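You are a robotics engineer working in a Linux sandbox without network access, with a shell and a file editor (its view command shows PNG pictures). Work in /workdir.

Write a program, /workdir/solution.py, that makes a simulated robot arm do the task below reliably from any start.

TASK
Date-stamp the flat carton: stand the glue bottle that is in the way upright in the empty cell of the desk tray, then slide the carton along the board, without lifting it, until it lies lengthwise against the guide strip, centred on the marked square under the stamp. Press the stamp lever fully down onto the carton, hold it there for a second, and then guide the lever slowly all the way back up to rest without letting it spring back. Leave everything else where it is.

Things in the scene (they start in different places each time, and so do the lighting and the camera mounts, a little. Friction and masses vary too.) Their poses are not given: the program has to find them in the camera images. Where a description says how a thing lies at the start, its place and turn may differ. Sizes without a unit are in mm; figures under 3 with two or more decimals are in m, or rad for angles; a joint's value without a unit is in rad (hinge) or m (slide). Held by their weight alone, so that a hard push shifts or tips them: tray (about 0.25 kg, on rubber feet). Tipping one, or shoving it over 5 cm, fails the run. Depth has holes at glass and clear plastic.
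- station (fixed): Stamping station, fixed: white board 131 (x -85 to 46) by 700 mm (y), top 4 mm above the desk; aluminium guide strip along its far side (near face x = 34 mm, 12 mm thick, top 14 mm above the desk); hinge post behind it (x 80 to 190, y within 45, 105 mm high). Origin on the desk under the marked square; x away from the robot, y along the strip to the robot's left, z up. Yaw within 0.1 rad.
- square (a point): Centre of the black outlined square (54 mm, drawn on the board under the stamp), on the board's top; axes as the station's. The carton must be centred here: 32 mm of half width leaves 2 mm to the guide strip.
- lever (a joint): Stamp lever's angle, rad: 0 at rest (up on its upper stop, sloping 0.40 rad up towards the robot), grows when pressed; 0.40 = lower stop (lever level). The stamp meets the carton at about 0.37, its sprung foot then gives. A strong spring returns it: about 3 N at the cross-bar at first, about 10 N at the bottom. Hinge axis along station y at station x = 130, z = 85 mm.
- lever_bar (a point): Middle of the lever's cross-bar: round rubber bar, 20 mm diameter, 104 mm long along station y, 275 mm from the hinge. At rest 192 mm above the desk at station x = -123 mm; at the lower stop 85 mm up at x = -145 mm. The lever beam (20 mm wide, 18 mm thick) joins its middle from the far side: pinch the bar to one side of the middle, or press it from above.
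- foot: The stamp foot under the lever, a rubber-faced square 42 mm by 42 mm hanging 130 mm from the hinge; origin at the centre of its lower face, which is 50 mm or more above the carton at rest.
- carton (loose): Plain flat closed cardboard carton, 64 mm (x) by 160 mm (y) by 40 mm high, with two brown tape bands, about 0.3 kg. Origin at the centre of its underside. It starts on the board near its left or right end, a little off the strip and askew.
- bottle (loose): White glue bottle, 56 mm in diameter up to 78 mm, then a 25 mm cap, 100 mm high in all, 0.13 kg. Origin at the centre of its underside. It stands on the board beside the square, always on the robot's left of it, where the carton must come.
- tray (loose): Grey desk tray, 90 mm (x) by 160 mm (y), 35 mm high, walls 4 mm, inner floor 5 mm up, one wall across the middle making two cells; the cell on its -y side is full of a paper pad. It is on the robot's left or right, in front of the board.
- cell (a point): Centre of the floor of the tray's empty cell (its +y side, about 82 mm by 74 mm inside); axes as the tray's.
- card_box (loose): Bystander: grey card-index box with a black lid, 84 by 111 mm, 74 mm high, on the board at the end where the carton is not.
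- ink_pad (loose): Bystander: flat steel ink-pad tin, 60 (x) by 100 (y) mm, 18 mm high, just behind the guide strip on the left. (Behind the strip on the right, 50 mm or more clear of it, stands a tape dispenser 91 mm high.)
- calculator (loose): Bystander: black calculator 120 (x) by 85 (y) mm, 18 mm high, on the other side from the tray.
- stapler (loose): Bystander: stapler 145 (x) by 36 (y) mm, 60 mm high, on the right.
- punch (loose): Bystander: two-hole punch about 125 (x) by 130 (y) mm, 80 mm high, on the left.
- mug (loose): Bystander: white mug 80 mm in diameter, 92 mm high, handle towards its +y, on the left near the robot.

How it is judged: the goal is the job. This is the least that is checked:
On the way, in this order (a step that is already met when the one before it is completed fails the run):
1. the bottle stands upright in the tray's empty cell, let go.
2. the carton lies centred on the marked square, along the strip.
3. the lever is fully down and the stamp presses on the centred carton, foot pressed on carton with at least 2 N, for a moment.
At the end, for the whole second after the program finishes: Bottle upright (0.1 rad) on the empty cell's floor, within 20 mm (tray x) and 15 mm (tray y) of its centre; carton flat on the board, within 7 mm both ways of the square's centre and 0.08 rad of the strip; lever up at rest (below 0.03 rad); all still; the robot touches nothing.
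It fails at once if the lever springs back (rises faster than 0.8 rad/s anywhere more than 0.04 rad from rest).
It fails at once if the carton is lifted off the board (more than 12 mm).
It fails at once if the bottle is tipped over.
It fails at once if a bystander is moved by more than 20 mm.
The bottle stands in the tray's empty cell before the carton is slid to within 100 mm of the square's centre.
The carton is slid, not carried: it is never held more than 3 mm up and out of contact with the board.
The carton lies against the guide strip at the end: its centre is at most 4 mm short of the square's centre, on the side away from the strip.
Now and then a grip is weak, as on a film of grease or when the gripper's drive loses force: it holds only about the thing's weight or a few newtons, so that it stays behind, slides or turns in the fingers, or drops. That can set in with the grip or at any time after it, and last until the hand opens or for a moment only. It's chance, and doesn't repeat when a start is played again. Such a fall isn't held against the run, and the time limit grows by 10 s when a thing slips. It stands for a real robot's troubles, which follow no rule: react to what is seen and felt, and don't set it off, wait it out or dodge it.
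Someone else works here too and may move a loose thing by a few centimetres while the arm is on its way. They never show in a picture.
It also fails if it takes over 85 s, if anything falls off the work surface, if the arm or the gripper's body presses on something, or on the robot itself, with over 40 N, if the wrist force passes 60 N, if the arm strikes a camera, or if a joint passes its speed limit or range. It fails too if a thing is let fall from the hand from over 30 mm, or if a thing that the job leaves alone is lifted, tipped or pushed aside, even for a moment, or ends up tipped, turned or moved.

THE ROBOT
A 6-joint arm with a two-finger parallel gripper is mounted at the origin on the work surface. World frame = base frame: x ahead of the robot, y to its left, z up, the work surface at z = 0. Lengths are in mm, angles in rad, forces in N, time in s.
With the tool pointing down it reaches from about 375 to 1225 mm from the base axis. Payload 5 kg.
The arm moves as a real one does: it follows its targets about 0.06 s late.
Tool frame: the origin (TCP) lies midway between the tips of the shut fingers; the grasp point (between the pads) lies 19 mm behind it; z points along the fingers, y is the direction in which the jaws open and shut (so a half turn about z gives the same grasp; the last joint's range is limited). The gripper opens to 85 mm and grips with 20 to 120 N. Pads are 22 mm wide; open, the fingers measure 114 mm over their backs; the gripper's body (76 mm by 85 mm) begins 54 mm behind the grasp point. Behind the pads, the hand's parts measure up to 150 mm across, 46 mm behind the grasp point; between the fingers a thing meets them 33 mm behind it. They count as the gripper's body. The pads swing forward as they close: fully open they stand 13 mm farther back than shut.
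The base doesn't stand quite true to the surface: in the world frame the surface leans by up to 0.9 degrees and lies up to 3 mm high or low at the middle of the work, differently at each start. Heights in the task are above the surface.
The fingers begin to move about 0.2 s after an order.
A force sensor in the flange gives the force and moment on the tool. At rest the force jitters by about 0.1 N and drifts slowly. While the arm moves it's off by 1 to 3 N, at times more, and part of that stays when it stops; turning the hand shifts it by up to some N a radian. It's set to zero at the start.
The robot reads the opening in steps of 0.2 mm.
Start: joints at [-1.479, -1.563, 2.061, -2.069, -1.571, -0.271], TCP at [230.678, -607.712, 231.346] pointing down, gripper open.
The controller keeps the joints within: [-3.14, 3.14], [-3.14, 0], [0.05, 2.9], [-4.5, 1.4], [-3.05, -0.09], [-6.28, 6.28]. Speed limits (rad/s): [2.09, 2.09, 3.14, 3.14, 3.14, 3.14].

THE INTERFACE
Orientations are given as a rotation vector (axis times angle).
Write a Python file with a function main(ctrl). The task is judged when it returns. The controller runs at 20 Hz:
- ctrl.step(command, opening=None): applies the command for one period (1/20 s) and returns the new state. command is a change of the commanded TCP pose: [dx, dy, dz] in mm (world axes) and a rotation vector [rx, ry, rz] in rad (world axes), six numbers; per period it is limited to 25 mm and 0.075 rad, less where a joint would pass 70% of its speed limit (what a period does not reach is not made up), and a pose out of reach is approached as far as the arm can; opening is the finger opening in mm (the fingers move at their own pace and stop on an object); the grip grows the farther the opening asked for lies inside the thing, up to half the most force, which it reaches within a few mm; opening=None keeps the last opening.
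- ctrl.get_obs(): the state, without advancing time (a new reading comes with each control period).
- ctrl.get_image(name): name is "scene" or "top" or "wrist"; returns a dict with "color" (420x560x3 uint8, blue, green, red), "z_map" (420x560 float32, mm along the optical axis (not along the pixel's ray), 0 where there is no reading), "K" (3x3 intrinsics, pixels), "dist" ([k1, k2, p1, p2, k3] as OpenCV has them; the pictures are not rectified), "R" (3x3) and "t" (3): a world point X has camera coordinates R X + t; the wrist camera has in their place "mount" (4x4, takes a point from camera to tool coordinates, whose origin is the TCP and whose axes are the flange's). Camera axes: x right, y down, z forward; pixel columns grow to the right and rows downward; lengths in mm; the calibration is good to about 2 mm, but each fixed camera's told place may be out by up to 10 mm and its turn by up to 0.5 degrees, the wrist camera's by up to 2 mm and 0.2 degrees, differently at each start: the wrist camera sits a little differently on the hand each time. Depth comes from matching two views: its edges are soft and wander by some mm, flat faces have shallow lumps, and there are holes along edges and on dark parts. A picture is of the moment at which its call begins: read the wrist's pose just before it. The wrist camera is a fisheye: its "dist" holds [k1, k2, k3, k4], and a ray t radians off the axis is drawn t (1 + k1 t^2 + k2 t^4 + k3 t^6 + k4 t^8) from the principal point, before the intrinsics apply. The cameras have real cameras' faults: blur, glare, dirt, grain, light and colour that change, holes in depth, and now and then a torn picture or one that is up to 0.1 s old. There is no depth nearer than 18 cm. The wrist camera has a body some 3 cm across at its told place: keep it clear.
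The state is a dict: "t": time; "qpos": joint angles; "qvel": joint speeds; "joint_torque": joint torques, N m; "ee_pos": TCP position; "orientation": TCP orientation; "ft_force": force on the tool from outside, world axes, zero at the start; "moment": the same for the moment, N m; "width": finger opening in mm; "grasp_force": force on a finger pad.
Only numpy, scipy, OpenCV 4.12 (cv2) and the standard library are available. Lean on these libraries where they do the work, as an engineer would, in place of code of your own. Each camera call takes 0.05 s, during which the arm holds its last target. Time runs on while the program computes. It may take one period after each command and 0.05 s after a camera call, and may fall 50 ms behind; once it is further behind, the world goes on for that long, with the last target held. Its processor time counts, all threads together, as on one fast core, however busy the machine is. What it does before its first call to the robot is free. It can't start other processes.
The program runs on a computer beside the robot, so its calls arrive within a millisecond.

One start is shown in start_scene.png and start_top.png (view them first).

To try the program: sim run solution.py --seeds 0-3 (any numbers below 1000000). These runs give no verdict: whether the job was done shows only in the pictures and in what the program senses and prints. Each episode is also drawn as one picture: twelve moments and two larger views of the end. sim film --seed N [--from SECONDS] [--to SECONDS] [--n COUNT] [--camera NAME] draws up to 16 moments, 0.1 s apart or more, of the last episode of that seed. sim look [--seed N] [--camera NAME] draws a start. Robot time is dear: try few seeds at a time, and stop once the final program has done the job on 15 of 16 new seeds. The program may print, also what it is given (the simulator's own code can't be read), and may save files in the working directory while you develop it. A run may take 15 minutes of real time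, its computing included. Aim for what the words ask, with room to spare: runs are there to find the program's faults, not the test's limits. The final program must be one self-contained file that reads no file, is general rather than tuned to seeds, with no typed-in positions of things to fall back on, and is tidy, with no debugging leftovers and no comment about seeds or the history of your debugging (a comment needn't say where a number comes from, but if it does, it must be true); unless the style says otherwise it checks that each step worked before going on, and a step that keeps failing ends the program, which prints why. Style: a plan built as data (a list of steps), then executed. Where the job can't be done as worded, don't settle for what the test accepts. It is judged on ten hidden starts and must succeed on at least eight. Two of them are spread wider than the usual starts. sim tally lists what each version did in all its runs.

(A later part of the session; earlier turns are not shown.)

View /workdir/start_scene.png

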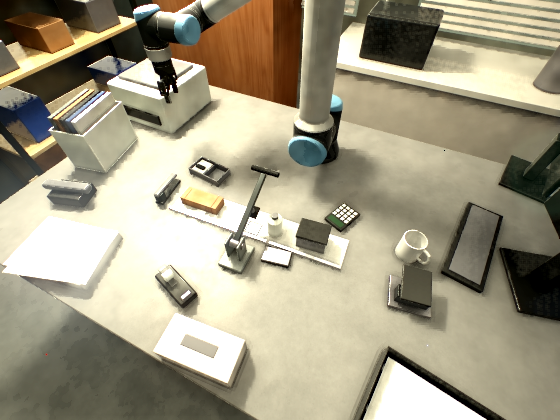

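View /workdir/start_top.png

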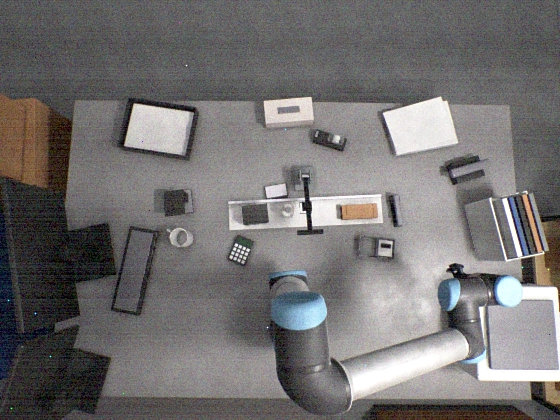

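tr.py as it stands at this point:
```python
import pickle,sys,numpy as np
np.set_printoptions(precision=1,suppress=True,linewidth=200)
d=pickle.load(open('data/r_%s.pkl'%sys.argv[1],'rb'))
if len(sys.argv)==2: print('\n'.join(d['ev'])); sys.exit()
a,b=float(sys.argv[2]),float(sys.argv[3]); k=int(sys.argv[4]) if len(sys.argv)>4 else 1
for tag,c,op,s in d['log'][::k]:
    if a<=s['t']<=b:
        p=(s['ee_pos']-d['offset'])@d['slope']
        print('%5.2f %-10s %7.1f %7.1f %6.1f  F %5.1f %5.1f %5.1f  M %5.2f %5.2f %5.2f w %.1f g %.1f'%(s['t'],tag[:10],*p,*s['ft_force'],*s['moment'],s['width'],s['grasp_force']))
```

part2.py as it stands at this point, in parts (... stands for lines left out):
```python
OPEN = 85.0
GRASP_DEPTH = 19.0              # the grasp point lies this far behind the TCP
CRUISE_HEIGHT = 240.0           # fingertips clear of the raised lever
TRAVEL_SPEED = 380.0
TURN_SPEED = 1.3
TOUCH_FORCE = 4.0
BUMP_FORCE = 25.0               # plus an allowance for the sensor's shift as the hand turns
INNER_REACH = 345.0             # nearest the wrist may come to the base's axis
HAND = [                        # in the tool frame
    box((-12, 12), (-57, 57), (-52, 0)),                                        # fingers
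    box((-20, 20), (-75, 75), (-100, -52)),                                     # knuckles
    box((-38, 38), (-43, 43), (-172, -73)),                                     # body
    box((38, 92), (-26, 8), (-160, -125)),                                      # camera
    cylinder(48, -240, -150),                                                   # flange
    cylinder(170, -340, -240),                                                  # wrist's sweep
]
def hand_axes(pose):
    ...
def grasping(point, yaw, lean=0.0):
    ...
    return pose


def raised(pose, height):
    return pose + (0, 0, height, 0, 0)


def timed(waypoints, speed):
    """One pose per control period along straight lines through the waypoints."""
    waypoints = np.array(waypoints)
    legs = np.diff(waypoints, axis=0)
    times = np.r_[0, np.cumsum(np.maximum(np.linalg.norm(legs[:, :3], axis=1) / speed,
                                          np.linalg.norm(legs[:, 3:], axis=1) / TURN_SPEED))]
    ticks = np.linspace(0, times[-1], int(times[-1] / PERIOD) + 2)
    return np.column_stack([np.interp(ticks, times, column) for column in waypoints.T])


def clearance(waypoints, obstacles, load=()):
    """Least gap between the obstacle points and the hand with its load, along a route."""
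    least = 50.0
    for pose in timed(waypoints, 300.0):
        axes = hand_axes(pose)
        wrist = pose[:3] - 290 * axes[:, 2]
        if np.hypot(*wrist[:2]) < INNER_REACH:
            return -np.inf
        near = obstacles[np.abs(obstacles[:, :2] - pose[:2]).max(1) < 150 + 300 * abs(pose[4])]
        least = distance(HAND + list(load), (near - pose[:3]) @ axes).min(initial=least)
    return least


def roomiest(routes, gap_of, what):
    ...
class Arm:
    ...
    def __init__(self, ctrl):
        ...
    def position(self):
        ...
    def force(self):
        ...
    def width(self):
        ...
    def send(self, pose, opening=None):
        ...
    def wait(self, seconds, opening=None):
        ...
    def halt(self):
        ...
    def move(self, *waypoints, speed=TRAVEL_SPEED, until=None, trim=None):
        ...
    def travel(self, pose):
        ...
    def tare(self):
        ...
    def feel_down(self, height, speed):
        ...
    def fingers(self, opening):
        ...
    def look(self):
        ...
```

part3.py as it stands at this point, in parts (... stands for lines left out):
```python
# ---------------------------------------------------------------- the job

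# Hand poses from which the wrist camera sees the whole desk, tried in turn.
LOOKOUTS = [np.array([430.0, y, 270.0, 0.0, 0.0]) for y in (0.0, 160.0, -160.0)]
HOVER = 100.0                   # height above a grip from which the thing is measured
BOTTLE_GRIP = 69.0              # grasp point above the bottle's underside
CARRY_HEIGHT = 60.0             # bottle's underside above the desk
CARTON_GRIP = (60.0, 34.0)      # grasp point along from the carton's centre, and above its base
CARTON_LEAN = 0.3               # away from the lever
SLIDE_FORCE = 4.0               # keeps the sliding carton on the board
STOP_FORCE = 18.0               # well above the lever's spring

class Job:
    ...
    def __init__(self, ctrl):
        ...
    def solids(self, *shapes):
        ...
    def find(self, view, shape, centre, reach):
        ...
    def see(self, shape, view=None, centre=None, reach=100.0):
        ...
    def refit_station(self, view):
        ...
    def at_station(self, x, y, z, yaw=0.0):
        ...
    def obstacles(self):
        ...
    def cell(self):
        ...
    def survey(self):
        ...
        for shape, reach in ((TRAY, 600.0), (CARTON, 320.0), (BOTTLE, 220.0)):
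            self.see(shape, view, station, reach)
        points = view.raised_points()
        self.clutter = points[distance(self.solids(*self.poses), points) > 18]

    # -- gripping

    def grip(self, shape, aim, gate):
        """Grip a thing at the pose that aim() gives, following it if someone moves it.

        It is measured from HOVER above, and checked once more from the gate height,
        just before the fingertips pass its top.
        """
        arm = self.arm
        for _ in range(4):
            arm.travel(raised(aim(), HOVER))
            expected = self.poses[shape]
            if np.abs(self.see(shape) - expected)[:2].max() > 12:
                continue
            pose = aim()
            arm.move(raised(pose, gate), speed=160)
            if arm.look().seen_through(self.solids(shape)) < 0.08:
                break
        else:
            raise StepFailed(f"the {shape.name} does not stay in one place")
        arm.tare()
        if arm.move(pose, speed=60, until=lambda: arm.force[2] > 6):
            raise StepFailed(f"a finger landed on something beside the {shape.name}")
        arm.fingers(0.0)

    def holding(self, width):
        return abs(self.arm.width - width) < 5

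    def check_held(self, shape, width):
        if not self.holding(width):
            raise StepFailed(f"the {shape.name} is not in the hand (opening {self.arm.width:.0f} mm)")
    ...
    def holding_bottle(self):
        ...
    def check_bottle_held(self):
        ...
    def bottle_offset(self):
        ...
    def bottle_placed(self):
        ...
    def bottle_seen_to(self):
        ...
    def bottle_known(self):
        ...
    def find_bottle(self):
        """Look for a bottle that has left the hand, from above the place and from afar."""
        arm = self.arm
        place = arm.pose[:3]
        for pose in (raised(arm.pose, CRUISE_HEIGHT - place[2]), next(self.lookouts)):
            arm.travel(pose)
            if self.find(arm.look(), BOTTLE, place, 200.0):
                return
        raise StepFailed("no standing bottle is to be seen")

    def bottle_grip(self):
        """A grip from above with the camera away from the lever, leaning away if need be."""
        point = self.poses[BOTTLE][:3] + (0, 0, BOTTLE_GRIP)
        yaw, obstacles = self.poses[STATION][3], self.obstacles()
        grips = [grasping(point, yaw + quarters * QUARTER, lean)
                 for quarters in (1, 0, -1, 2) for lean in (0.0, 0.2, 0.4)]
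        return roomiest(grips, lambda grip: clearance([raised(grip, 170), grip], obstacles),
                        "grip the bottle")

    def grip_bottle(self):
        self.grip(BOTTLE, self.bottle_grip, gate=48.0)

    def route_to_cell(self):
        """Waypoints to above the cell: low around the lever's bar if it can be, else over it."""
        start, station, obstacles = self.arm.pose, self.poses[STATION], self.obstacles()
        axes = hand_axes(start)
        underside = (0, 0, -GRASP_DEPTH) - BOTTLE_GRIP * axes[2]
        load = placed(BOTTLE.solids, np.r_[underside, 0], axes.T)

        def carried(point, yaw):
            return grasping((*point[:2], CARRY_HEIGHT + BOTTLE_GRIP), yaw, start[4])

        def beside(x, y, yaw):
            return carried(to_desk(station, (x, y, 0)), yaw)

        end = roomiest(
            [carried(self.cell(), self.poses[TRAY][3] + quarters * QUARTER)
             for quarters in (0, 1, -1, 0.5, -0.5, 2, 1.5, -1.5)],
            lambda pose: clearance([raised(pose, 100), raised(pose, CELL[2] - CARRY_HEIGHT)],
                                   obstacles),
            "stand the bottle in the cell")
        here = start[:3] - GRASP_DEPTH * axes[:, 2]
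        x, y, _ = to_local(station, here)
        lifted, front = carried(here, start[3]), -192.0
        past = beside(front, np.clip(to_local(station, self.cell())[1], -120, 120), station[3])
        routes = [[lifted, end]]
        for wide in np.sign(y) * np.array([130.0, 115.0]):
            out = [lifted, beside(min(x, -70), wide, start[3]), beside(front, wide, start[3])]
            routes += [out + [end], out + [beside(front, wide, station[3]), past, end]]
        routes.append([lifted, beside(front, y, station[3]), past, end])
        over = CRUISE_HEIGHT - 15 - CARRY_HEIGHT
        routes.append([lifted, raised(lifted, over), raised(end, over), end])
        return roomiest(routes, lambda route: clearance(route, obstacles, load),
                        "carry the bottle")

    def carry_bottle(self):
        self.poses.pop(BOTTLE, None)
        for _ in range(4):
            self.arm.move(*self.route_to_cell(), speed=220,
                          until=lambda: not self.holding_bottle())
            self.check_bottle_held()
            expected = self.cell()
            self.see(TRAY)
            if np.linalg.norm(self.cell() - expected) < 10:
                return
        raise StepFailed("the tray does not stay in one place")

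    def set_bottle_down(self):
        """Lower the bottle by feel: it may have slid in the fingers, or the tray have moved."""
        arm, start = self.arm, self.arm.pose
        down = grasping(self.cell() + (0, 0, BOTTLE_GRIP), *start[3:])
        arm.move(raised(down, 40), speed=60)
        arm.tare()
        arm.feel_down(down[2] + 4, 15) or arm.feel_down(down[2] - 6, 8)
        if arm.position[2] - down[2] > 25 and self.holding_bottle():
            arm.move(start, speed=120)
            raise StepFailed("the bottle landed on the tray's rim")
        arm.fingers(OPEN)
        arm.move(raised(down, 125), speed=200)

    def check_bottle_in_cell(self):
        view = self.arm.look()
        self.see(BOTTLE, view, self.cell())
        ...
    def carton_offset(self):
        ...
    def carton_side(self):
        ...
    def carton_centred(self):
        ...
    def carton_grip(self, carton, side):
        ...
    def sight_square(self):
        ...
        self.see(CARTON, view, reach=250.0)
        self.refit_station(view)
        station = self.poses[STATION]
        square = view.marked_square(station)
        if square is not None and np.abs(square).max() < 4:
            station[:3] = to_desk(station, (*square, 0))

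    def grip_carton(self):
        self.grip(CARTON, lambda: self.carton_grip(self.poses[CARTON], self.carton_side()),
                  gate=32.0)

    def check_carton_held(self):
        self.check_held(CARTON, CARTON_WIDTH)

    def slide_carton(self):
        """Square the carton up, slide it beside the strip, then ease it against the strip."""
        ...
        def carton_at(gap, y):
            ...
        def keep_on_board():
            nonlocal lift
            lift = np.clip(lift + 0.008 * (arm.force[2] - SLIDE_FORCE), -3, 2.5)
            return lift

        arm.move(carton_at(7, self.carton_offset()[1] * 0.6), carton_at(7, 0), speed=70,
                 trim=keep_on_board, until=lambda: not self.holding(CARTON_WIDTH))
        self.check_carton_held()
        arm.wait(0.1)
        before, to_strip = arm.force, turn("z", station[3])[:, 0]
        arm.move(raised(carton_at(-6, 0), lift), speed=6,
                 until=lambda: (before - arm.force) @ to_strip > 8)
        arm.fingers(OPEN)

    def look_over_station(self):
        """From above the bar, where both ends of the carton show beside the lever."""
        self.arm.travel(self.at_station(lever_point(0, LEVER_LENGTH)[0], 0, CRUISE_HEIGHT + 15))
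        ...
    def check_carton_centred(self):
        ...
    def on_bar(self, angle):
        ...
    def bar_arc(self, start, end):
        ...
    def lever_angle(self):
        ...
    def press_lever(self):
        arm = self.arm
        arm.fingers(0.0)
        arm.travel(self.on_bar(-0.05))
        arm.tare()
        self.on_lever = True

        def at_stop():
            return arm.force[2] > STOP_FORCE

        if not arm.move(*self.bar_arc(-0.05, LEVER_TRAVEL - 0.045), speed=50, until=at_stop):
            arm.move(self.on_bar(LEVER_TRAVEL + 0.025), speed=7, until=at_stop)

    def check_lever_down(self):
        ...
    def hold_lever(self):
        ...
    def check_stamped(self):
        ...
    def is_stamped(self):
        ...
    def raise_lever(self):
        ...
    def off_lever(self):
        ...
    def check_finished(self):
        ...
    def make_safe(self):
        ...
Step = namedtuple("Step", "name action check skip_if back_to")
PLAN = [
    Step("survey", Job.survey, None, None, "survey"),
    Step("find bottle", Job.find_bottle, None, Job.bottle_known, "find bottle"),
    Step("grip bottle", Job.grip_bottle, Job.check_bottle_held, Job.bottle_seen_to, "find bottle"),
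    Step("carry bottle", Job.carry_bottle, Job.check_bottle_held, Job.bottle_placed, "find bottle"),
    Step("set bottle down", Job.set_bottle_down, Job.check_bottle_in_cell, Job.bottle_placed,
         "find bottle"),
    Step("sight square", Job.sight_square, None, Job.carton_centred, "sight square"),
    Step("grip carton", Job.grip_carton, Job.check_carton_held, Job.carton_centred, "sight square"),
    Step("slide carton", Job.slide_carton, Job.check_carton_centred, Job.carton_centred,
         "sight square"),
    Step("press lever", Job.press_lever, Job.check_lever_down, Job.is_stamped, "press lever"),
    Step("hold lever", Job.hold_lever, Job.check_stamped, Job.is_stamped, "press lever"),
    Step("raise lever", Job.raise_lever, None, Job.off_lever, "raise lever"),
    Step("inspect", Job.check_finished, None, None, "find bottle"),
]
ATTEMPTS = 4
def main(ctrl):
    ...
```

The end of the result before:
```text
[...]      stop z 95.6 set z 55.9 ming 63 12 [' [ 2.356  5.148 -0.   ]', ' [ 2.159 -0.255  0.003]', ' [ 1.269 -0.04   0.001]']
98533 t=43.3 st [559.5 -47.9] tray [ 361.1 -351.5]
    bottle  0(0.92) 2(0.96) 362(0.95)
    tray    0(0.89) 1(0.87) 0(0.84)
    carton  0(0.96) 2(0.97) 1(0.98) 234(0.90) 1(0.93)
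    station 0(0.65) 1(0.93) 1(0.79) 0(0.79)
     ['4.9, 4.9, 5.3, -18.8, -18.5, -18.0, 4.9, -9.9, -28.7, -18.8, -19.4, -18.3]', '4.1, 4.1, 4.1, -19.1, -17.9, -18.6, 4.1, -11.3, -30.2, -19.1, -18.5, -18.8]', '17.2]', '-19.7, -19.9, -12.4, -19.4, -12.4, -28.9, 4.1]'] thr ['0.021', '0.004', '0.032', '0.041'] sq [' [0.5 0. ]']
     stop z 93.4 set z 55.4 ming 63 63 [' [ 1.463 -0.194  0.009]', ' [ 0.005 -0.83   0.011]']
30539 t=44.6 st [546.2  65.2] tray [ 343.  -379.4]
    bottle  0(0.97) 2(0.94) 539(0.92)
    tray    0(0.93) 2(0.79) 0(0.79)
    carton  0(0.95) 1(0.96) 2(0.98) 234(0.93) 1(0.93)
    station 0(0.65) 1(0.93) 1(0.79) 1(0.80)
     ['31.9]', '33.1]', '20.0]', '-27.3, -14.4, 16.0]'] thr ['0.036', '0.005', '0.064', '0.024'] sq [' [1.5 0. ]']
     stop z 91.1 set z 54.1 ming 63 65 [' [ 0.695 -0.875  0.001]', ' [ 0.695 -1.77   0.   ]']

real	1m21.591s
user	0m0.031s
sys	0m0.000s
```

```bash
cd /workdir; python3 tr.py 74195 | sed -n '18,50p'; python3 tr.py 74195 20.3 26.3 2; python3 tr.py 13171 | sed -n 1,28p;  python3 tr.py 31662 | sed -n 1,28p
```

```text
14.62 check_bottle_in_cell
14.88     fit bottle [326.397 334.797   5.567   0.   ] q0.92
14.88     fit tray [326.741 296.566   0.      0.043] q0.80
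14.88 sight_square
16.82     fit carton [562.764 356.681   4.     -0.214] q0.97
16.82     fit station [588.19  131.255   0.     -0.036] q0.93
16.82     square [ 0.  -0.5]
16.82 grip_carton
18.23     fit carton [562.228 356.926   4.     -0.217] q0.98
19.27     through 0.002
20.62 check_carton_held
20.62 slide_carton
26.02 check_carton_centred
28.43     fit carton [590.93  135.183   4.     -0.037] q0.93
28.43     fit station [588.387 130.124   0.     -0.037] q0.78
28.43     CARTON [ 2.356  5.148 -0.   ]
28.43 make_safe
29.18 sight_square
30.98     fit carton [590.097 136.026   4.     -0.029] q0.94
30.98     fit station [588.165 130.864   0.     -0.035] q0.94
30.98     square None
30.98 grip_carton
31.93     fit carton [590.044 136.086   4.     -0.034] q0.97
32.98     through 0.002
34.33 check_carton_held
34.33 slide_carton
36.42 check_carton_centred
38.83     fit carton [590.775 129.951   4.     -0.033] q0.92
38.83     fit station [588.626 130.284   0.     -0.036] q0.78
38.83     CARTON [ 2.159 -0.255  0.003]
38.83 press_lever
44.67 check_lever_down
44.67 hold_lever
20.38 grip_carto   573.9   410.0   19.8  F   0.7  -4.5   1.2  M  0.30 -0.13  0.22 w 79.4 g 0.0
20.48 grip_carto   573.9   410.0   19.9  F   0.8  -4.7   1.1  M  0.30 -0.13  0.22 w 65.9 g 0.0
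20.57 grip_carto   574.3   410.3   20.3  F   1.3  -3.7   5.8  M  0.20  0.05  0.23 w 62.6 g 65.9
20.68 slide_cart   574.4   410.0   20.3  F   0.3  -2.4   5.5  M  0.62  0.23  0.06 w 62.6 g 65.9
20.77 slide_cart   574.8   406.7   20.1  F   0.7  -3.8  -1.8  M  0.65 -0.18  0.16 w 63.5 g 23.1
20.88 slide_cart   575.8   400.0   19.9  F   1.2  -4.2   1.6  M  0.51 -0.06  0.17 w 63.7 g 12.6
20.98 slide_cart   577.0   393.1   19.8  F   0.8  -3.9   1.9  M  0.53 -0.04  0.13 w 63.7 g 12.5
21.07 slide_cart   578.2   386.2   19.8  F   0.8  -4.2   1.7  M  0.52 -0.11  0.18 w 63.7 g 12.5
21.18 slide_cart   579.5   379.3   19.7  F   1.6  -3.9   3.2  M  0.53 -0.07  0.14 w 63.7 g 12.5
21.27 slide_cart   580.7   372.5   19.7  F   1.2  -3.4   2.8  M  0.53 -0.07  0.16 w 63.7 g 12.5
21.38 slide_cart   581.9   365.6   19.7  F   1.8  -2.2   2.4  M  0.53 -0.06  0.14 w 63.7 g 12.5
21.48 slide_cart   583.1   358.8   19.6  F   1.2  -3.8   1.3  M  0.52 -0.06  0.14 w 63.7 g 12.5
21.57 slide_cart   584.3   351.9   19.5  F   0.1  -2.5   2.4  M  0.53 -0.03  0.14 w 63.7 g 12.5
21.68 slide_cart   585.6   345.1   19.5  F   0.6  -3.3   1.9  M  0.53 -0.04  0.15 w 63.7 g 12.5
21.77 slide_cart   586.8   338.2   19.5  F   1.0  -3.8   2.6  M  0.54 -0.02  0.15 w 63.7 g 12.5
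21.88 slide_cart   588.0   331.4   19.4  F   1.3  -3.1   1.4  M  0.52 -0.03  0.14 w 63.7 g 12.5
21.98 slide_cart   589.2   324.5   19.3  F   0.7  -3.8   1.5  M  0.54 -0.03  0.16 w 63.7 g 12.5
22.07 slide_cart   589.8   317.6   19.3  F   1.9  -3.4   1.1  M  0.55 -0.08  0.19 w 63.7 g 12.5
22.18 slide_cart   589.7   310.7   19.2  F   1.6  -3.3   1.3  M  0.54 -0.10  0.20 w 63.7 g 12.5
22.27 slide_cart   589.4   303.7   19.2  F   1.1  -2.8   1.9  M  0.56 -0.09  0.20 w 63.7 g 12.5
22.38 slide_cart   589.1   296.8   19.1  F   0.9  -2.9   2.1  M  0.54 -0.10  0.20 w 63.7 g 12.5
22.48 slide_cart   588.9   289.8   19.1  F   0.4  -3.4   1.4  M  0.55 -0.08  0.19 w 63.7 g 12.5
22.57 slide_cart   588.7   282.8   19.0  F   1.5  -4.2   1.4  M  0.55 -0.08  0.19 w 63.7 g 12.5
22.68 slide_cart   588.4   275.9   19.0  F   1.0  -3.1   1.2  M  0.55 -0.08  0.19 w 63.7 g 12.5
22.77 slide_cart   588.2   268.9   18.9  F   1.2  -3.4   1.4  M  0.54 -0.06  0.18 w 63.7 g 12.5
22.88 slide_cart   587.9   262.0   18.8  F   0.6  -3.7   0.7  M  0.56 -0.09  0.20 w 63.7 g 12.5
22.98 slide_cart   587.7   255.0   18.8  F   1.2  -3.1   0.4  M  0.55 -0.09  0.19 w 63.7 g 12.5
23.07 slide_cart   587.4   248.0   18.7  F   1.5  -3.5   0.4  M  0.55 -0.09  0.21 w 63.7 g 12.5
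23.18 slide_cart   587.2   241.1   18.6  F   0.4  -3.0   1.4  M  0.54 -0.08  0.20 w 63.7 g 12.5
23.27 slide_cart   586.9   234.1   18.6  F  -0.3  -3.2   0.5  M  0.57 -0.07  0.16 w 63.7 g 12.5
23.38 slide_cart   586.7   227.2   18.5  F   0.9  -4.0   1.6  M  0.52 -0.07  0.20 w 63.7 g 12.5
23.48 slide_cart   586.4   220.2   18.4  F   0.6  -3.1   1.7  M  0.57 -0.08  0.20 w 63.7 g 12.5
23.57 slide_cart   586.2   213.2   18.4  F   0.3  -4.1   1.2  M  0.55 -0.07  0.21 w 63.7 g 12.5
23.68 slide_cart   585.9   206.3   18.3  F   0.0  -3.6   0.5  M  0.52 -0.07  0.20 w 63.7 g 12.5
23.77 slide_cart   585.7   199.3   18.3  F   0.5  -3.1   0.6  M  0.54 -0.10  0.22 w 63.7 g 12.5
23.88 slide_cart   585.4   192.4   18.2  F   1.0  -2.7   0.9  M  0.55 -0.08  0.20 w 63.7 g 12.5
23.98 slide_cart   585.2   186.8   18.1  F   0.7  -4.4   1.2  M  0.44 -0.09  0.20 w 63.7 g 12.5
24.07 slide_cart   585.2   185.3   18.1  F   0.9  -3.9   1.1  M  0.51 -0.07  0.20 w 63.7 g 12.4
24.18 slide_cart   585.2   185.3   18.0  F  -0.5  -4.7   2.2  M  0.24  0.25  0.09 w 63.7 g 12.4
24.27 slide_cart   585.6   185.3   18.0  F  -0.5  -5.0   1.8  M  0.24  0.24  0.08 w 63.7 g 12.4
24.38 slide_cart   586.2   185.2   18.0  F  -0.5  -4.7   1.4  M  0.26  0.24  0.06 w 63.7 g 12.4
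24.48 slide_cart   586.8   185.2   18.0  F  -0.2  -4.6   1.1  M  0.25  0.23  0.05 w 63.7 g 12.4
24.57 slide_cart   587.4   185.2   18.0  F  -0.4  -4.7   1.5  M  0.27  0.24  0.05 w 63.7 g 12.4
24.68 slide_cart   588.0   185.2   18.0  F  -0.1  -4.7   1.4  M  0.24  0.23  0.04 w 63.7 g 12.4
24.77 slide_cart   588.6   185.1   18.0  F   0.1  -4.6   1.4  M  0.27  0.23  0.05 w 63.7 g 12.4
24.88 slide_cart   589.2   185.1   18.0  F   0.2  -4.8   1.5  M  0.24  0.21  0.08 w 63.7 g 12.4
24.98 slide_cart   589.8   185.1   18.0  F  -0.1  -5.0   1.6  M  0.26  0.21  0.07 w 63.7 g 12.4
25.07 slide_cart   590.4   185.1   18.0  F   0.2  -4.6   1.4  M  0.25  0.21  0.06 w 63.7 g 12.4
25.18 slide_cart   591.0   185.1   18.0  F   0.2  -5.1   1.5  M  0.25  0.20  0.08 w 63.7 g 12.4
25.27 slide_cart   591.5   185.1   18.0  F  -0.2  -5.1   1.6  M  0.25  0.23  0.06 w 63.7 g 12.4
25.38 slide_cart   591.8   185.0   17.8  F  -4.5  -4.3   1.8  M  0.29  1.38 -0.20 w 63.7 g 12.6
25.48 slide_cart   592.0   185.0   17.6  F  -7.9  -4.2   2.0  M  0.36  2.34 -0.47 w 63.7 g 12.7
25.57 slide_cart   591.7   185.1   17.4  F  -0.1  -4.4  -0.3  M  0.49  0.19  0.15 w 63.7 g 12.1
25.68 slide_cart   591.7   185.0   17.5  F  -0.7  -4.1  -0.1  M  0.54  0.42  0.09 w 63.7 g 12.1
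25.77 slide_cart   591.8   185.0   17.5  F   0.8  -5.0   1.3  M  0.32 -0.06  0.22 w 69.5 g 0.0
25.88 slide_cart   592.0   185.0   17.6  F   0.8  -4.9   0.8  M  0.30 -0.02  0.20 w 82.8 g 0.0
25.98 slide_cart   592.0   185.0   17.7  F   0.6  -5.0   0.7  M  0.32 -0.04  0.20 w 85.0 g 0.0
26.07 check_cart   591.8   185.0   18.1  F   0.2  -4.6  -0.2  M  0.37 -0.02  0.19 w 85.0 g 0.0
26.18 check_cart   591.6   184.9   25.6  F   0.4  -4.5  -0.2  M  0.37 -0.05  0.20 w 85.0 g 0.0
26.27 check_cart   591.5   184.9   44.0  F   0.3  -3.4  -1.0  M  0.40 -0.08  0.19 w 85.0 g 0.0
 0.00 survey
 2.30     fit station [564.653 -96.835   0.     -0.065] q0.65
 2.30     fit tray [ 377.855 -234.493    0.      -0.043] q0.84
 2.30     fit carton [ 518.882 -321.459    4.      -0.248] q0.97
 2.30     fit bottle [532.072  13.419   4.976   0.   ] q0.88
 2.30 grip_bottle
 2.30     room grip the bottle [35.4]
 4.53     fit bottle [534.117  11.719   3.81    0.   ] q0.95
 4.53     room grip the bottle [34.3]
 5.48     through 0.027
 7.23 check_bottle_held
 7.23 carry_bottle
 7.23     room stand the bottle in the cell [16.7]
 7.23     room carry the bottle [-20.0, -15.0, 16.7]
11.25     fit tray [ 392.733 -243.785    0.      -0.046] q0.81
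11.25     room stand the bottle in the cell [10.8, 20.0]
11.25     room carry the bottle [16.4]
13.17     fit tray [ 395.672 -246.376    0.      -0.046] q0.82
13.17 check_bottle_held
13.17 set_bottle_down
18.62 check_bottle_in_cell
18.87     fit bottle [ 398.155 -207.793    3.89     0.   ] q0.92
18.87     fit tray [ 395.846 -246.737    0.      -0.045] q0.79
18.87 sight_square
22.07     fit carton [ 522.422 -320.504    4.      -0.244] q0.97
22.07     fit station [566.739 -95.525   0.     -0.064] q0.91
22.07     square [1. 0.]
22.07 grip_carton
 0.00 survey
 2.30     fit station [553.111  -0.65    0.      0.013] q0.65
 2.30     fit tray [302.964 315.227   0.      0.092] q0.89
 2.30     fit carton [ 530.751 -242.485    4.      -0.119] q0.96
 2.30     fit bottle [522.666  58.39    3.519   0.   ] q0.89
 2.30 grip_bottle
 2.30     room grip the bottle [8.6, 8.6, 8.8, -19.5, -19.3, -19.6, 8.6, -10.1, -29.2, -19.5, -19.6, -20.4]
 4.81     fit bottle [522.451  57.98    4.494   0.   ] q0.96
 4.81     room grip the bottle [8.4, 8.4, 8.5, -19.9, -19.7, -19.8, 8.4, -10.4, -29.2, -19.9, -19.1, -19.9]
 5.93     through 0.025
 7.63 check_bottle_held
 7.63 carry_bottle
 7.63     room stand the bottle in the cell [17.2]
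 7.63     room carry the bottle [2.7, 10.3, 8.1, 10.3, -0.9, -29.0, 8.5]
11.03     fit tray [290.169 337.747   0.      0.095] q0.88
11.03     room stand the bottle in the cell [17.2]
11.03     room carry the bottle [25.0]
11.78     fit tray [290.15  337.797   0.      0.093] q0.87
11.78 check_bottle_held
11.78 set_bottle_down
17.02 check_bottle_in_cell
17.27     fit bottle [286.677 376.686   4.539   0.   ] q0.95
17.27     fit tray [290.312 337.782   0.      0.093] q0.84
17.27 sight_square
19.48     fit carton [ 531.682 -243.141    4.      -0.124] q0.97
19.48     fit station [553.301  -0.662   0.      0.014] q0.92
19.48     square [0.5 0. ]
19.48 grip_carton
```

```bash
cd /workdir; python3 -c "
exec(open('off.py').read())
ims=[]
for k in (13171,31662,74195):
  d=load(k); st=d['poses']['station']
  for tag,sh in (('grip_bottle',BOTTLE),('grip_carton',CARTON)):
    idx=[i for i,s in enumerate(d['shots']) if s[0]==tag]
    v0,v=view(d,idx[0]),view(d,idx[1]); sc=placed(STATION.solids,st)
    p,q=v0.fit(sh,next(v0.search(sh,v0.origin,200)),sc)
    p2,q2=v.fit(sh,p,sc)
    print(k,tag,'gatefit',p2-p,round(q2,2))
    for r in (0,6,10,20): print('   ',r,np.array([v.seen_through(placed(sh.solids,p+(r*a,r*b,0,0))) for a,b in((1,0),(-1,0),(0,1),(0,-1))]),[ (lambda z:(z[0]-p).round(0)[:2].tolist()+[round(float(z[1]),2)])(v.fit(sh,p+(r*a,r*b,0,0),sc)) for a,b in((1,0),(0,1),(0,-1))])
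    if k==13171: ims.append(np.hstack([v.image['color'],cv2.applyColorMap(np.uint8(np.clip(np.nan_to_num(v.heights+20)*2,0,255)),cv2.COLORMAP_TURBO)]))
d=load(13171); i=[i for i,s in enumerate(d['shots']) if s[0]=='carry_bottle'][0]; v=view(d,i)
ims.append(np.hstack([v.image['color'],cv2.applyColorMap(np.uint8(np.clip(np.nan_to_num(v.heights+20)*2,0,255)),cv2.COLORMAP_TURBO)]))
cv2.imwrite('a.png',np.vstack(ims))"
```

View /workdir/a.png

```text
13171 grip_bottle gatefit [-0.18 -0.09 -1.44  0.  ] 0.82
    0 [0.03 0.03 0.03 0.03] [[-0.0, -0.0, 0.82], [-0.0, -0.0, 0.82], [-0.0, -0.0, 0.82]]
    6 [0.16 0.16 0.23 0.12] [[-0.0, -0.0, 0.81], [-0.0, -0.0, 0.78], [-0.0, -0.0, 0.81]]
    10 [0.25 0.25 0.29 0.17] [[-0.0, -0.0, 0.81], [-0.0, -0.0, 0.79], [-0.0, -0.0, 0.79]]
    20 [0.44 0.45 0.47 0.3 ] [[-0.0, -0.0, 0.83], [-0.0, -0.0, 0.88], [0.0, -0.0, 0.77]]
13171 grip_carton gatefit [-0.02  0.98  0.   -0.01] 0.97
    0 [0.01 0.01 0.01 0.01] [[-0.0, 1.0, 0.97], [-0.0, 1.0, 0.97], [-0.0, 1.0, 0.97]]
    6 [0.09 0.08 0.02 0.04] [[1.0, 3.0, 0.97], [1.0, 5.0, 0.97], [0.0, 1.0, 0.97]]
    10 [0.14 0.13 0.03 0.09] [[1.0, 5.0, 0.97], [2.0, 8.0, 0.97], [-0.0, 1.0, 0.97]]
    20 [0.26 0.26 0.05 0.18] [[2.0, 12.0, 0.99], [4.0, 17.0, 0.97], [0.0, 1.0, 0.97]]
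31662 grip_bottle gatefit [ 0.21  0.28 -1.76  0.  ] 0.92
    0 [0.02 0.02 0.02 0.02] [[0.0, 0.0, 0.92], [0.0, 0.0, 0.92], [0.0, 0.0, 0.92]]
    6 [0.12 0.14 0.07 0.07] [[0.0, -0.0, 0.93], [0.0, 0.0, 0.93], [0.0, 0.0, 0.93]]
    10 [0.21 0.23 0.28 0.1 ] [[0.0, -0.0, 0.93], [0.0, 0.0, 0.93], [0.0, 0.0, 0.96]]
    20 [0.4  0.43 0.41 0.18] [[-0.0, 0.0, 0.96], [0.0, 0.0, 0.93], [0.0, 0.0, 0.98]]
31662 grip_carton gatefit [0.15 1.1  0.   0.  ] 0.96
    0 [0.01 0.01 0.01 0.01] [[0.0, 1.0, 0.96], [0.0, 1.0, 0.96], [0.0, 1.0, 0.96]]
    6 [0.08 0.08 0.01 0.02] [[0.0, 4.0, 0.96], [1.0, 5.0, 0.96], [0.0, 2.0, 0.96]]
    10 [0.13 0.13 0.01 0.07] [[1.0, 6.0, 0.96], [1.0, 9.0, 0.96], [0.0, 2.0, 0.96]]
    20 [0.26 0.26 0.02 0.13] [[2.0, 12.0, 0.97], [2.0, 17.0, 0.96], [2.0, 14.0, 0.96]]
74195 grip_bottle gatefit [-0.46 -0.41 -1.8   0.  ] 0.86
    0 [0.03 0.03 0.03 0.03] [[-0.0, -0.0, 0.86], [-0.0, -0.0, 0.86], [-0.0, -0.0, 0.86]]
    6 [0.16 0.15 0.24 0.11] [[-0.0, -0.0, 0.86], [-0.0, -0.0, 0.86], [-0.0, -1.0, 0.74]]
    10 [0.25 0.25 0.3  0.17] [[-0.0, -0.0, 0.87], [-0.0, -0.0, 0.87], [-0.0, -0.0, 0.86]]
    20 [0.44 0.45 0.48 0.3 ] [[-1.0, -0.0, 0.89], [-0.0, -0.0, 0.9], [-0.0, -0.0, 0.83]]
74195 grip_carton gatefit [-0.3  -1.29  0.   -0.  ] 0.97
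    0 [0. 0. 0. 0.] [[-0.0, -1.0, 0.97], [-0.0, -1.0, 0.97], [-0.0, -1.0, 0.97]]
    6 [0.07 0.07 0.02 0.01] [[-0.0, -1.0, 0.97], [-0.0, -1.0, 0.97], [-1.0, -6.0, 0.97]]
    10 [0.12 0.12 0.06 0.02] [[-0.0, -1.0, 0.96], [-0.0, -2.0, 0.97], [-2.0, -8.0, 0.96]]
    20 [0.23 0.23 0.11 0.03] [[0.0, -1.0, 0.98], [-1.0, -2.0, 0.97], [-4.0, -17.0, 0.97]]
```

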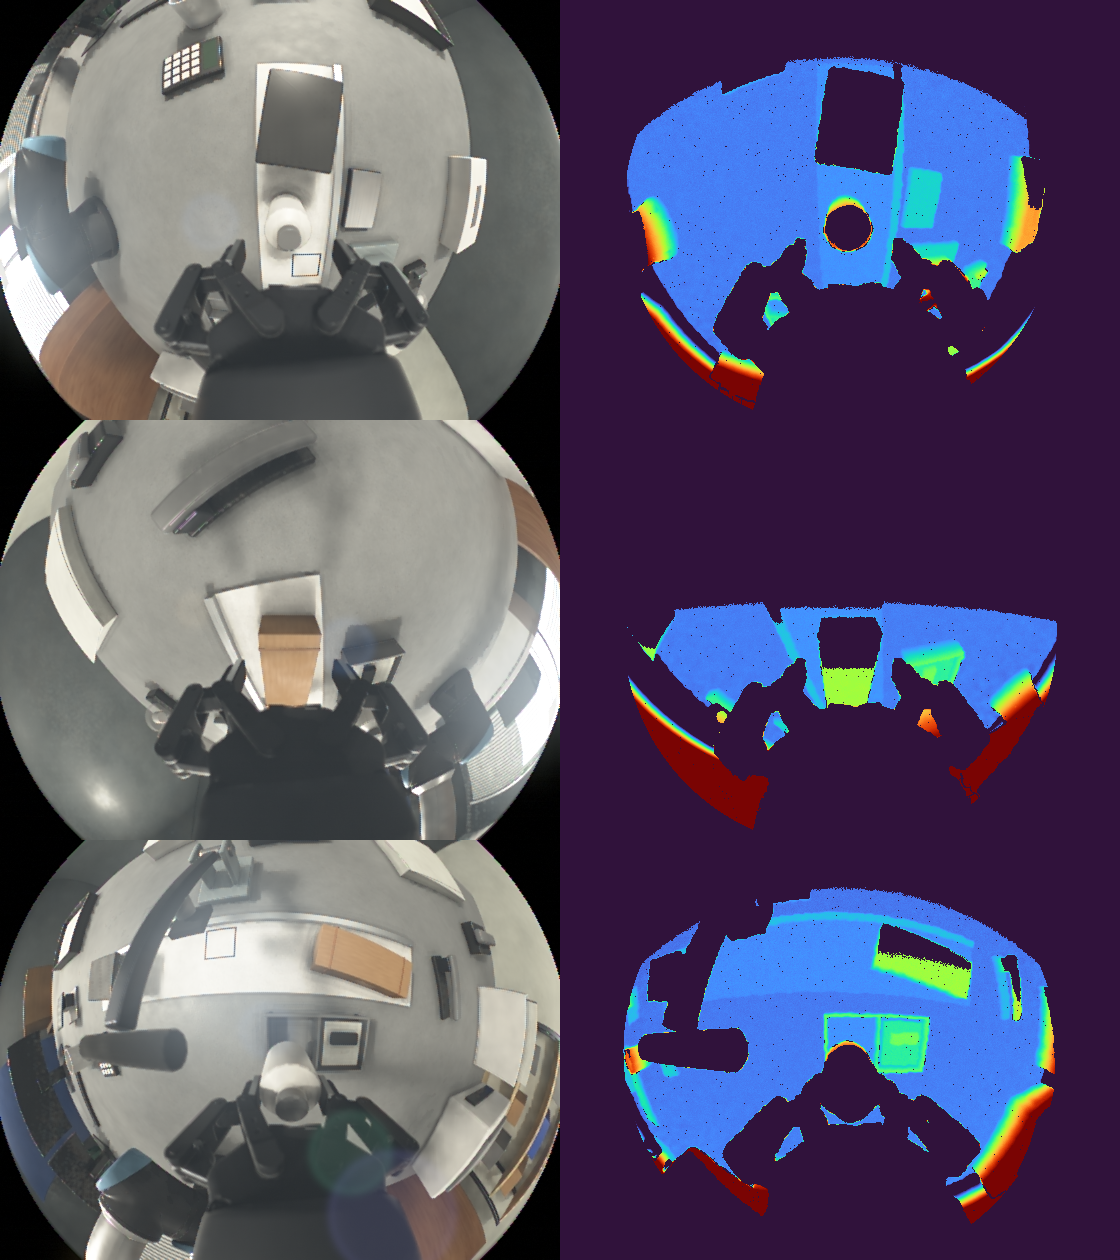

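```bash
cd /workdir; python3 - <<'E'
s=open('part2.py').read()
s=s.replace('''        least = distance(HAND + list(load), (near - pose[:3]) @ axes).min(initial=least)
''','''        least = distance(HAND + list(load), (near - pose[:3]) @ axes).min(initial=least)
        if least < 0:
            break
''')
open('part2.py','w').write(s)
s=open('part3.py').read()
s=s.replace("< 0.08:","< 0.07:").replace(".max() > 12:",".max() > 10:")
s=s.replace("for quarters in (1, 0, -1, 2) for lean in (0.0, 0.2, 0.4)]","for lean in (0.0, 0.25, 0.45) for quarters in (1, 0.8, 0.65, 0, -1, 2)]")
old=s[s.index("        lifted, front = "):s.index("        over = CRUISE")]
new='''        lifted, front = carried(here, start[3]), -192.0
        past = beside(front, np.clip(to_local(station, self.cell())[1], -120, 120), station[3])
        side = np.sign(y)
        out = [lifted, beside(x, side * max(abs(y), 100), start[3]),
               beside(min(x, -100), side * 125, start[3]), beside(front, side * 130, start[3])]
        routes = [[lifted, end], out[:3] + [end], out + [end]]
        if x < -150:
            routes.append([lifted, beside(front, y, station[3]), past, end])
        routes.append(out + [beside(front, side * 130, station[3]), past, end])
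'''
s=s.replace(old,new)
s=s.replace('''            expected = self.cell()
            self.see(TRAY)
            if np.linalg.norm(self.cell() - expected) < 10:
                return
''','''            if self.tray_unmoved():
                return
''')
s=s.replace('''    def carry_bottle(self):''','''    def tray_unmoved(self):
        expected = self.cell()
        self.see(TRAY)
        return np.linalg.norm(self.cell() - expected) < 6

    def carry_bottle(self):''')
s=s.replace('''        down = grasping(self.cell() + (0, 0, BOTTLE_GRIP), *start[3:])
        arm.move(raised(down, 40), speed=60)
        arm.tare()
''','''        down = grasping(self.cell() + (0, 0, BOTTLE_GRIP), *start[3:])
        arm.move(raised(down, 40), speed=60)
        arm.tare()
        if not self.tray_unmoved():
            raise StepFailed("the tray has moved")
''')
s=s.replace("LEVER_TRAVEL + 0.025","LEVER_TRAVEL + 0.04")
open('part3.py','w').write(s)
E
python3 -c "
exec(open('off.py').read())
import glob,time
_ro=roomiest
def roomiest(routes,gap_of,what):
    gaps=[]
    def gf(x): v=gap_of(x); gaps.append(round(float(v),1)); return v
    t=time.process_time()
    try: return _ro(routes,gf,what)
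    finally: print('    ',what,gaps,'%.2f'%(time.process_time()-t))
for f in glob.glob('data/r_*'):
  d=load(f[7:-4]); v=view(d,0)
  class C:
    def get_obs(s): return d['shots'][0][1]
  j=Job(C()); j.arm.travel=lambda p:None; j.arm.look=lambda:v; j.survey(); st=j.poses[STATION]
  print(f,st,to_local(st,j.poses[BOTTLE][:3]),to_local(st,j.cell()))
  j.arm.pose=j.bottle_grip(); j.route_to_cell()
"
```

```text
data/r_30539.pkl [546.18  64.68   0.    -0.02] [ 3.23 89.02  4.45] [-196.99 -407.94    5.  ]
     grip the bottle [32.1] 0.02
     stand the bottle in the cell [20.0] 0.01
     carry the bottle [-1.4, -11.4, -11.7, 17.9] 0.12
data/r_91616.pkl [567.98 -26.15   0.    -0.06] [-27.08  85.5    3.8 ] [-208.37 -293.34    5.  ]
     grip the bottle [17.5] 0.01
     stand the bottle in the cell [20.0] 0.01
     carry the bottle [-2.9, -6.7, -7.2, 17.5] 0.11
data/r_98533.pkl [559.33 -47.74   0.    -0.04] [-33.28  59.41   4.65] [-182.31 -273.29    5.  ]
     grip the bottle [5.0, -0.0, -1.0, -7.6, 5.0, -7.6, 5.0, 5.7, -1.5, -6.3, -2.6, -7.6, 6.3, 3.4, -1.5, -7.6, -0.3, -7.6] 0.21
     stand the bottle in the cell [16.9] 0.02
     carry the bottle [-4.8, -9.8, -2.2, -10.1, 6.3] 0.22
data/r_31662.pkl [553.07  -0.62   0.     0.01] [-29.66  59.6    3.51] [-248.85  357.87    5.  ]
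     grip the bottle [8.6, 0.2, -2.8, -0.1, 8.6, -0.1, 8.6, 5.7, -2.0, -7.4, -1.6, -7.4, 9.5, 4.4, -3.3, -7.4, -9.9, -7.4] 0.21
     stand the bottle in the cell [16.9] 0.02
     carry the bottle [2.1, 10.8, 10.8, 6.2, 9.5] 0.42
data/r_98603.pkl [585.05  69.14   0.     0.08] [ 2.26 77.84  5.22] [-175.77  177.68    5.  ]
     grip the bottle [22.4] 0.01
     stand the bottle in the cell [20.0] 0.01
     carry the bottle [21.2] 0.04
data/r_13171.pkl [564.7  -96.77   0.    -0.06] [-39.24 108.     4.77] [-178.36 -110.63    5.  ]
     grip the bottle [35.9] 0.01
     stand the bottle in the cell [16.8] 0.01
     carry the bottle [-3.6, -0.5, -2.2, 16.8] 0.09
data/r_38849.pkl [591.74  44.48   0.    -0.08] [-27.02  79.87   4.85] [-212.44 -369.73    5.  ]
     grip the bottle [13.7] 0.01
     stand the bottle in the cell [20.0] 0.01
     carry the bottle [-1.2, -13.9, -1.6, 13.7] 0.11
data/r_74195.pkl [588.95 129.88   0.    -0.04] [ 3.3  91.11  4.89] [-270.67  196.13    5.  ]
     grip the bottle [34.2] 0.02
     stand the bottle in the cell [20.0] 0.01
     carry the bottle [16.0] 0.04
```

```bash
cd /workdir; python3 - <<'E'
s=open('part2.py').read()
s=s.replace('''def timed(''','''def aside(pose, step):
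    """The hand pose moved level towards its camera's side, along the gap between the fingers."""
    return pose + (step * np.cos(pose[3]), step * np.sin(pose[3]), 0, 0, 0)


def timed(''')
open('part2.py','w').write(s)
s=open('part3.py').read()
old=s[s.index("    def grip(self"):s.index("    def holding(self")]
new='''    def grip(self, shape, approach):
        """Grip a thing by the waypoints that approach() gives, following it if it is moved.

        It is measured from the first waypoint, and checked once more from the second,
        just before the fingertips pass its top.
        """
        arm = self.arm
        for _ in range(4):
            arm.travel(approach()[0])
            expected = self.poses[shape]
            if np.abs(self.see(shape) - expected)[:2].max() > 10:
                continue
            _, gate, *way_in = approach()
            arm.move(gate, speed=160)
            if arm.look().seen_through(self.solids(shape)) < 0.07:
                break
        else:
            raise StepFailed(f"the {shape.name} does not stay in one place")
        arm.tare()
        if arm.move(*way_in, speed=60, until=lambda: np.linalg.norm(arm.force) > 6):
            raise StepFailed(f"a finger met something beside the {shape.name}")
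        arm.fingers(0.0)

    def way_up(self, height, load=()):
        """Waypoints for raising the hand: straight up, or first out from under the lever."""
        here, obstacles = self.arm.pose, self.obstacles()
        rise = height - here[2]
        ways = [[raised(here, rise)]]
        if rise > 15:
            out = aside(here, SIDESTEP)
            ways.append([raised(here, 15), raised(out, 15), raised(out, rise)])
        gaps = [min(clearance(way[:1] + way, obstacles, load), AMPLE_ROOM) for way in ways]
        return ways[np.argmax(gaps)]

'''
s=s.replace(old,new)
old=s[s.index("    def bottle_grip(self"):s.index("    def route_to_cell")]
new='''    def bottle_approach(self):
        """From above with the camera away from the lever; from aside or leaning if need be."""
        point = self.poses[BOTTLE][:3] + (0, 0, BOTTLE_GRIP)
        obstacles, ways = self.obstacles(), []
        for lean, quarters, step in product((0.0, 0.25, 0.45), (1, 0, -1, 2), (0.0, SIDESTEP)):
            grip = grasping(point, self.poses[STATION][3] + quarters * QUARTER, lean)
            ways.append([raised(aside(grip, step), up) for up in (HOVER, 48, 15)] + [grip])
        return roomiest(ways, lambda way: clearance([raised(way[0], 70), *way], obstacles),
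                        "grip the bottle")

    def grip_bottle(self):
        self.grip(BOTTLE, self.bottle_approach)

'''
s=s.replace(old,new)
s=s.replace('''        here = start[:3] - GRASP_DEPTH * axes[:, 2]
        x, y, _ = to_local(station, here)
        lifted, front = carried(here, start[3]), -192.0
''','''        *rise, lifted = self.way_up(end[2], load)
        x, y, _ = to_local(station, lifted[:3] - GRASP_DEPTH * axes[:, 2])
        front = -192.0
''').replace('''        return roomiest(routes, lambda route: clearance(route, obstacles, load),
                        "carry the bottle")''','''        return rise + roomiest(routes, lambda route: clearance(route, obstacles, load),
                               "carry the bottle")''')
s=s.replace('''    def grip_carton(self):
        self.grip(CARTON, lambda: self.carton_grip(self.poses[CARTON], self.carton_side()),
                  gate=32.0)
''','''    def carton_approach(self):
        grip = self.carton_grip(self.poses[CARTON], self.carton_side())
        return [raised(grip, HOVER), raised(grip, 32), grip]

    def grip_carton(self):
        self.grip(CARTON, self.carton_approach)
''')
s=s.replace('''        arm.fingers(OPEN)


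# A step''','''        arm.fingers(OPEN)
        if arm.pose[2] < CRUISE_HEIGHT:
            arm.move(*self.way_up(CRUISE_HEIGHT), speed=220)


# A step''')
s=s.replace("BOTTLE_GRIP = 69","SIDESTEP = 40.0                 # takes the hand's knuckles clear of the lever's bar\nBOTTLE_GRIP = 69")
s=s.replace("for pose in (raised(arm.pose, CRUISE_HEIGHT - place[2]), next","for pose in (arm.pose, next")
open('part3.py','w').write(s)
s=open('part2.py').read()
s=s.replace(">= 12:",">= AMPLE_ROOM:").replace("HAND = [ ","AMPLE_ROOM = 12.0\nHAND = [ ")
open('part2.py','w').write(s)
E
cat > routes.py <<'E'
exec(open('off.py').read())
import glob,time
_ro=roomiest
def roomiest(routes,gap_of,what):
    gaps=[]
    def gf(x): v=gap_of(x); gaps.append(round(float(v))) if np.isfinite(v) else gaps.append('R'); return v
    t=time.process_time()
    try: return _ro(routes,gf,what)
    finally: print('  ',what.split()[0],gaps,'%.2f'%(time.process_time()-t),end='')
for k in (98533,31662,13171):
  d=load(k); v=view(d,0)
  class C:
    def get_obs(s): return d['shots'][0][1]
  j=Job(C()); j.arm.travel=lambda p:None; j.arm.look=lambda:v; j.survey(); st=j.poses[STATION]
  print(k,st,to_local(st,j.cell()))
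  for b in [None,(-55,60),(-55,40),(0,45),(0,30),(-70,80),(-30,130),(-100,100),(-190,50),(-190,0)]:
    if b: j.poses[BOTTLE][:3]=to_desk(st,(*b,4))
    print(to_local(st,j.poses[BOTTLE][:3])[:2].round(),end='')
    try:
        j.arm.pose=j.bottle_approach()[-1]; print(' n=',len(j.route_to_cell()))
    except StepFailed as e: print(e)
E
python3 routes.py
```

```text
98533 [559.33 -47.74   0.    -0.04] [-182.31 -273.29    5.  ]
[-33.  59.]   grip [5, 11, -8, -8, 5, -3, -8, -1, 5, 24] 0.10   stand [18] 0.02   carry [-1, -8, -3, 1, 23] 0.23 n= 6
[-55.  60.]   grip [-11, 11, -5, -4, -11, -2, -5, -7, -1, 15] 0.08   stand [18] 0.02   carry [-1, -12, -6, 1, 23] 0.19 n= 6
[-55.  40.]   grip [-11, -8, -5, -4, -11, -8, -5, -8, -13, 7, -7, -4, -2, -9, -4, -9, -12, 9, -7, -4, -4, -1, -4, -7] 0.17   stand [17] 0.02   carry [-3, -8, -9, -8, 9] 0.22 n= 6
[ 0. 45.]   grip [-3, -3, -9, -8, -3, -4, -9, 0, 8, 12, -7, -9, -3, -3, -9, 0, 5, 16] 0.21   stand [17] 0.02   carry [-3, -6, -7, -13, 26] 0.21 n= 6
[-0. 30.]   grip [-3, -5, -9, -8, -3, -4, -9, 0, -4, -3, -7, -9, -3, -4, -9, 0, -3, 3, -7, -9, -1, -5, -9, -2] 0.21   stand [17] 0.02   carry [-5, -6, -7, -13, 21] 0.24 n= 6
[-70.  80.]   grip [0, 0, -5, -4, -2, -6, -5, -6, 5, 16] 0.11   stand [18] 0.02   carry [-3, -5, -1, 1, 23] 0.19 n= 6
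[-30. 130.]   grip [37] 0.01   stand [20] 0.01   carry [-8, -13, -1, 20] 0.09 n= 7
[-100.  100.]   grip [3, 3, -7, 3, -1, -4, -7, -5, 25] 0.08   stand [18] 0.01   carry [-2, -10, -5, 1, 22] 0.19 n= 4
[-190.   50.]   grip [0, 9, -9, -3, 0, 0, 9, 'R', 0, 14] 0.06   stand [18] 0.02   carry [-5, -3, -6, -1, 1, 20] 0.19 n= 6
[-190.    0.]   grip [0, 0, -9, -3, 0, 0, 9, 'R', 0, 0, -1, -1, 0, 0, 'R', 'R', 0, 0, -6, -4, 0, 0, 'R', 'R'] 0.09   stand [20] 0.01   carry [-3, -3, -4, 0, 19] 0.13 n= 7
31662 [553.07  -0.62   0.     0.01] [-248.85  357.87    5.  ]
[-30.  60.]   grip [9, 10, 0, -5, 9, -2, 0, -7, 9, 24] 0.11   stand [18] 0.01   carry [-2, 20] 0.05 n= 6
[-55.  60.]   grip [-11, 11, -5, -4, -11, -2, -5, -7, -1, 15] 0.07   stand [18] 0.02   carry [1, 20] 0.10 n= 6
[-55.  40.]   grip [-11, -8, -5, -4, -11, -8, -5, -8, -13, 7, -7, -4, -2, -9, -4, -9, -12, 9, -7, -4, -4, -1, -4, 'R'] 0.20   stand [17] 0.02   carry [9, 20] 0.11 n= 6
[ 0. 45.]   grip [-3, -3, -9, -8, -3, -4, -9, 0, 8, 12, -7, -9, -3, -3, -9, 0, 5, 16] 0.20   stand [17] 0.02   carry [-8, 20] 0.09 n= 6
[-0. 30.]   grip [-3, -5, -9, -8, -3, -4, -9, 0, -4, -3, -7, -9, -3, -4, -9, 0, -3, 3, -7, -9, -1, -5, -9, -2] 0.24   stand [17] 0.02   carry [-4, 20] 0.08 n= 6
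[-70.  80.]   grip [0, 0, -5, -4, -2, -6, -5, -6, 5, 16] 0.11   stand [18] 0.02   carry [1, 20] 0.09 n= 6
[-30. 130.]   grip [27] 0.01   stand [20] 0.01   carry [-8, 11, 11, 11, 11] 0.21 n= 4
[-100.  100.]   grip [3, 3, -7, 3, -1, -4, -7, -5, 25] 0.08   stand [18] 0.01   carry [25] 0.04 n= 2
[-190.   50.]   grip [0, 9, -9, -3, 0, 0, 9, 'R', 0, 14] 0.07   stand [18] 0.02   carry [20] 0.04 n= 4
[-190.   -0.]   grip [0, 0, -9, -3, 0, 0, 9, 'R', 0, 0, -1, -1, 0, 0, 'R', 'R', 0, 0, -6, -4, 0, 0, 'R', 'R'] 0.10   stand [20] 0.01   carry [16] 0.06 n= 2
13171 [564.7  -96.77   0.    -0.06] [-178.36 -110.63    5.  ]
[-39. 108.]   grip [36] 0.01   stand [17] 0.01   carry [-4, 0, -2, 17] 0.07 n= 7
[-55.  60.]   grip [-11, 11, -5, -4, -11, -2, -5, -7, -1, 15] 0.07   stand [7, 3, 18] 0.05   carry [-2, 0, -3, 0, 23] 0.28 n= 6
[-55.  40.]   grip [-11, -8, -5, -4, -11, -8, -5, -8, -13, 7, -7, -4, -2, -9, -4, -9, -12, 9, -7, -4, -4, -1, -4, -7] 0.20   stand [-3, -1, 17] 0.04   carry [0, -3, -2, -8, 9] 0.32 n= 6
[ 0. 45.]   grip [-3, -3, -9, -8, -3, -4, -9, 0, 8, 12, -7, -9, -3, -3, -9, 0, 5, 16] 0.21   stand [-3, -1, 17] 0.05   carry [0, -3, -1, -15, 23] 0.35 n= 6
[-0. 30.]   grip [0, -5, -9, -8, 0, -4, -9, 0, -4, -3, -7, -9, -3, -4, -9, 0, -3, 3, -7, -9, -1, -5, -9, -2] 0.25   stand [-3, -1, 17] 0.05   carry [0, -3, -1, -14, 21] 0.34 n= 6
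[-70.  80.]   grip [0, 0, -5, -4, -2, -6, -5, -6, 5, 16] 0.10   stand [7, 3, 18] 0.05   carry [-2, -2, -5, -1, 23] 0.27 n= 6
[-30. 130.]   grip [32] 0.01   stand [17] 0.01   carry [-4, -7, -1, 16] 0.07 n= 7
[-100.  100.]   grip [3, 3, -7, 3, -1, -4, -7, -5, 25] 0.08   stand [7, 3, 18] 0.05   carry [0, -3, -1, -2, 22] 0.25 n= 4
[-190.   50.]   grip [0, 9, -9, -3, 0, 0, 9, 'R', 0, 14] 0.06   stand [7, 3, 18] 0.04   carry [-2, -2, -2, -1, -2, 20] 0.20 n= 6
[-190.   -0.]   grip [0, 0, -9, -3, 0, 0, 9, 9, 0, 0, -1, -1, 0, 0, 'R', 'R', 0, 0, -6, -4, 0, 0, 'R', 'R'] 0.11   stand [17] 0.01   carry [-2, 9, 13] 0.19 n= 5
```

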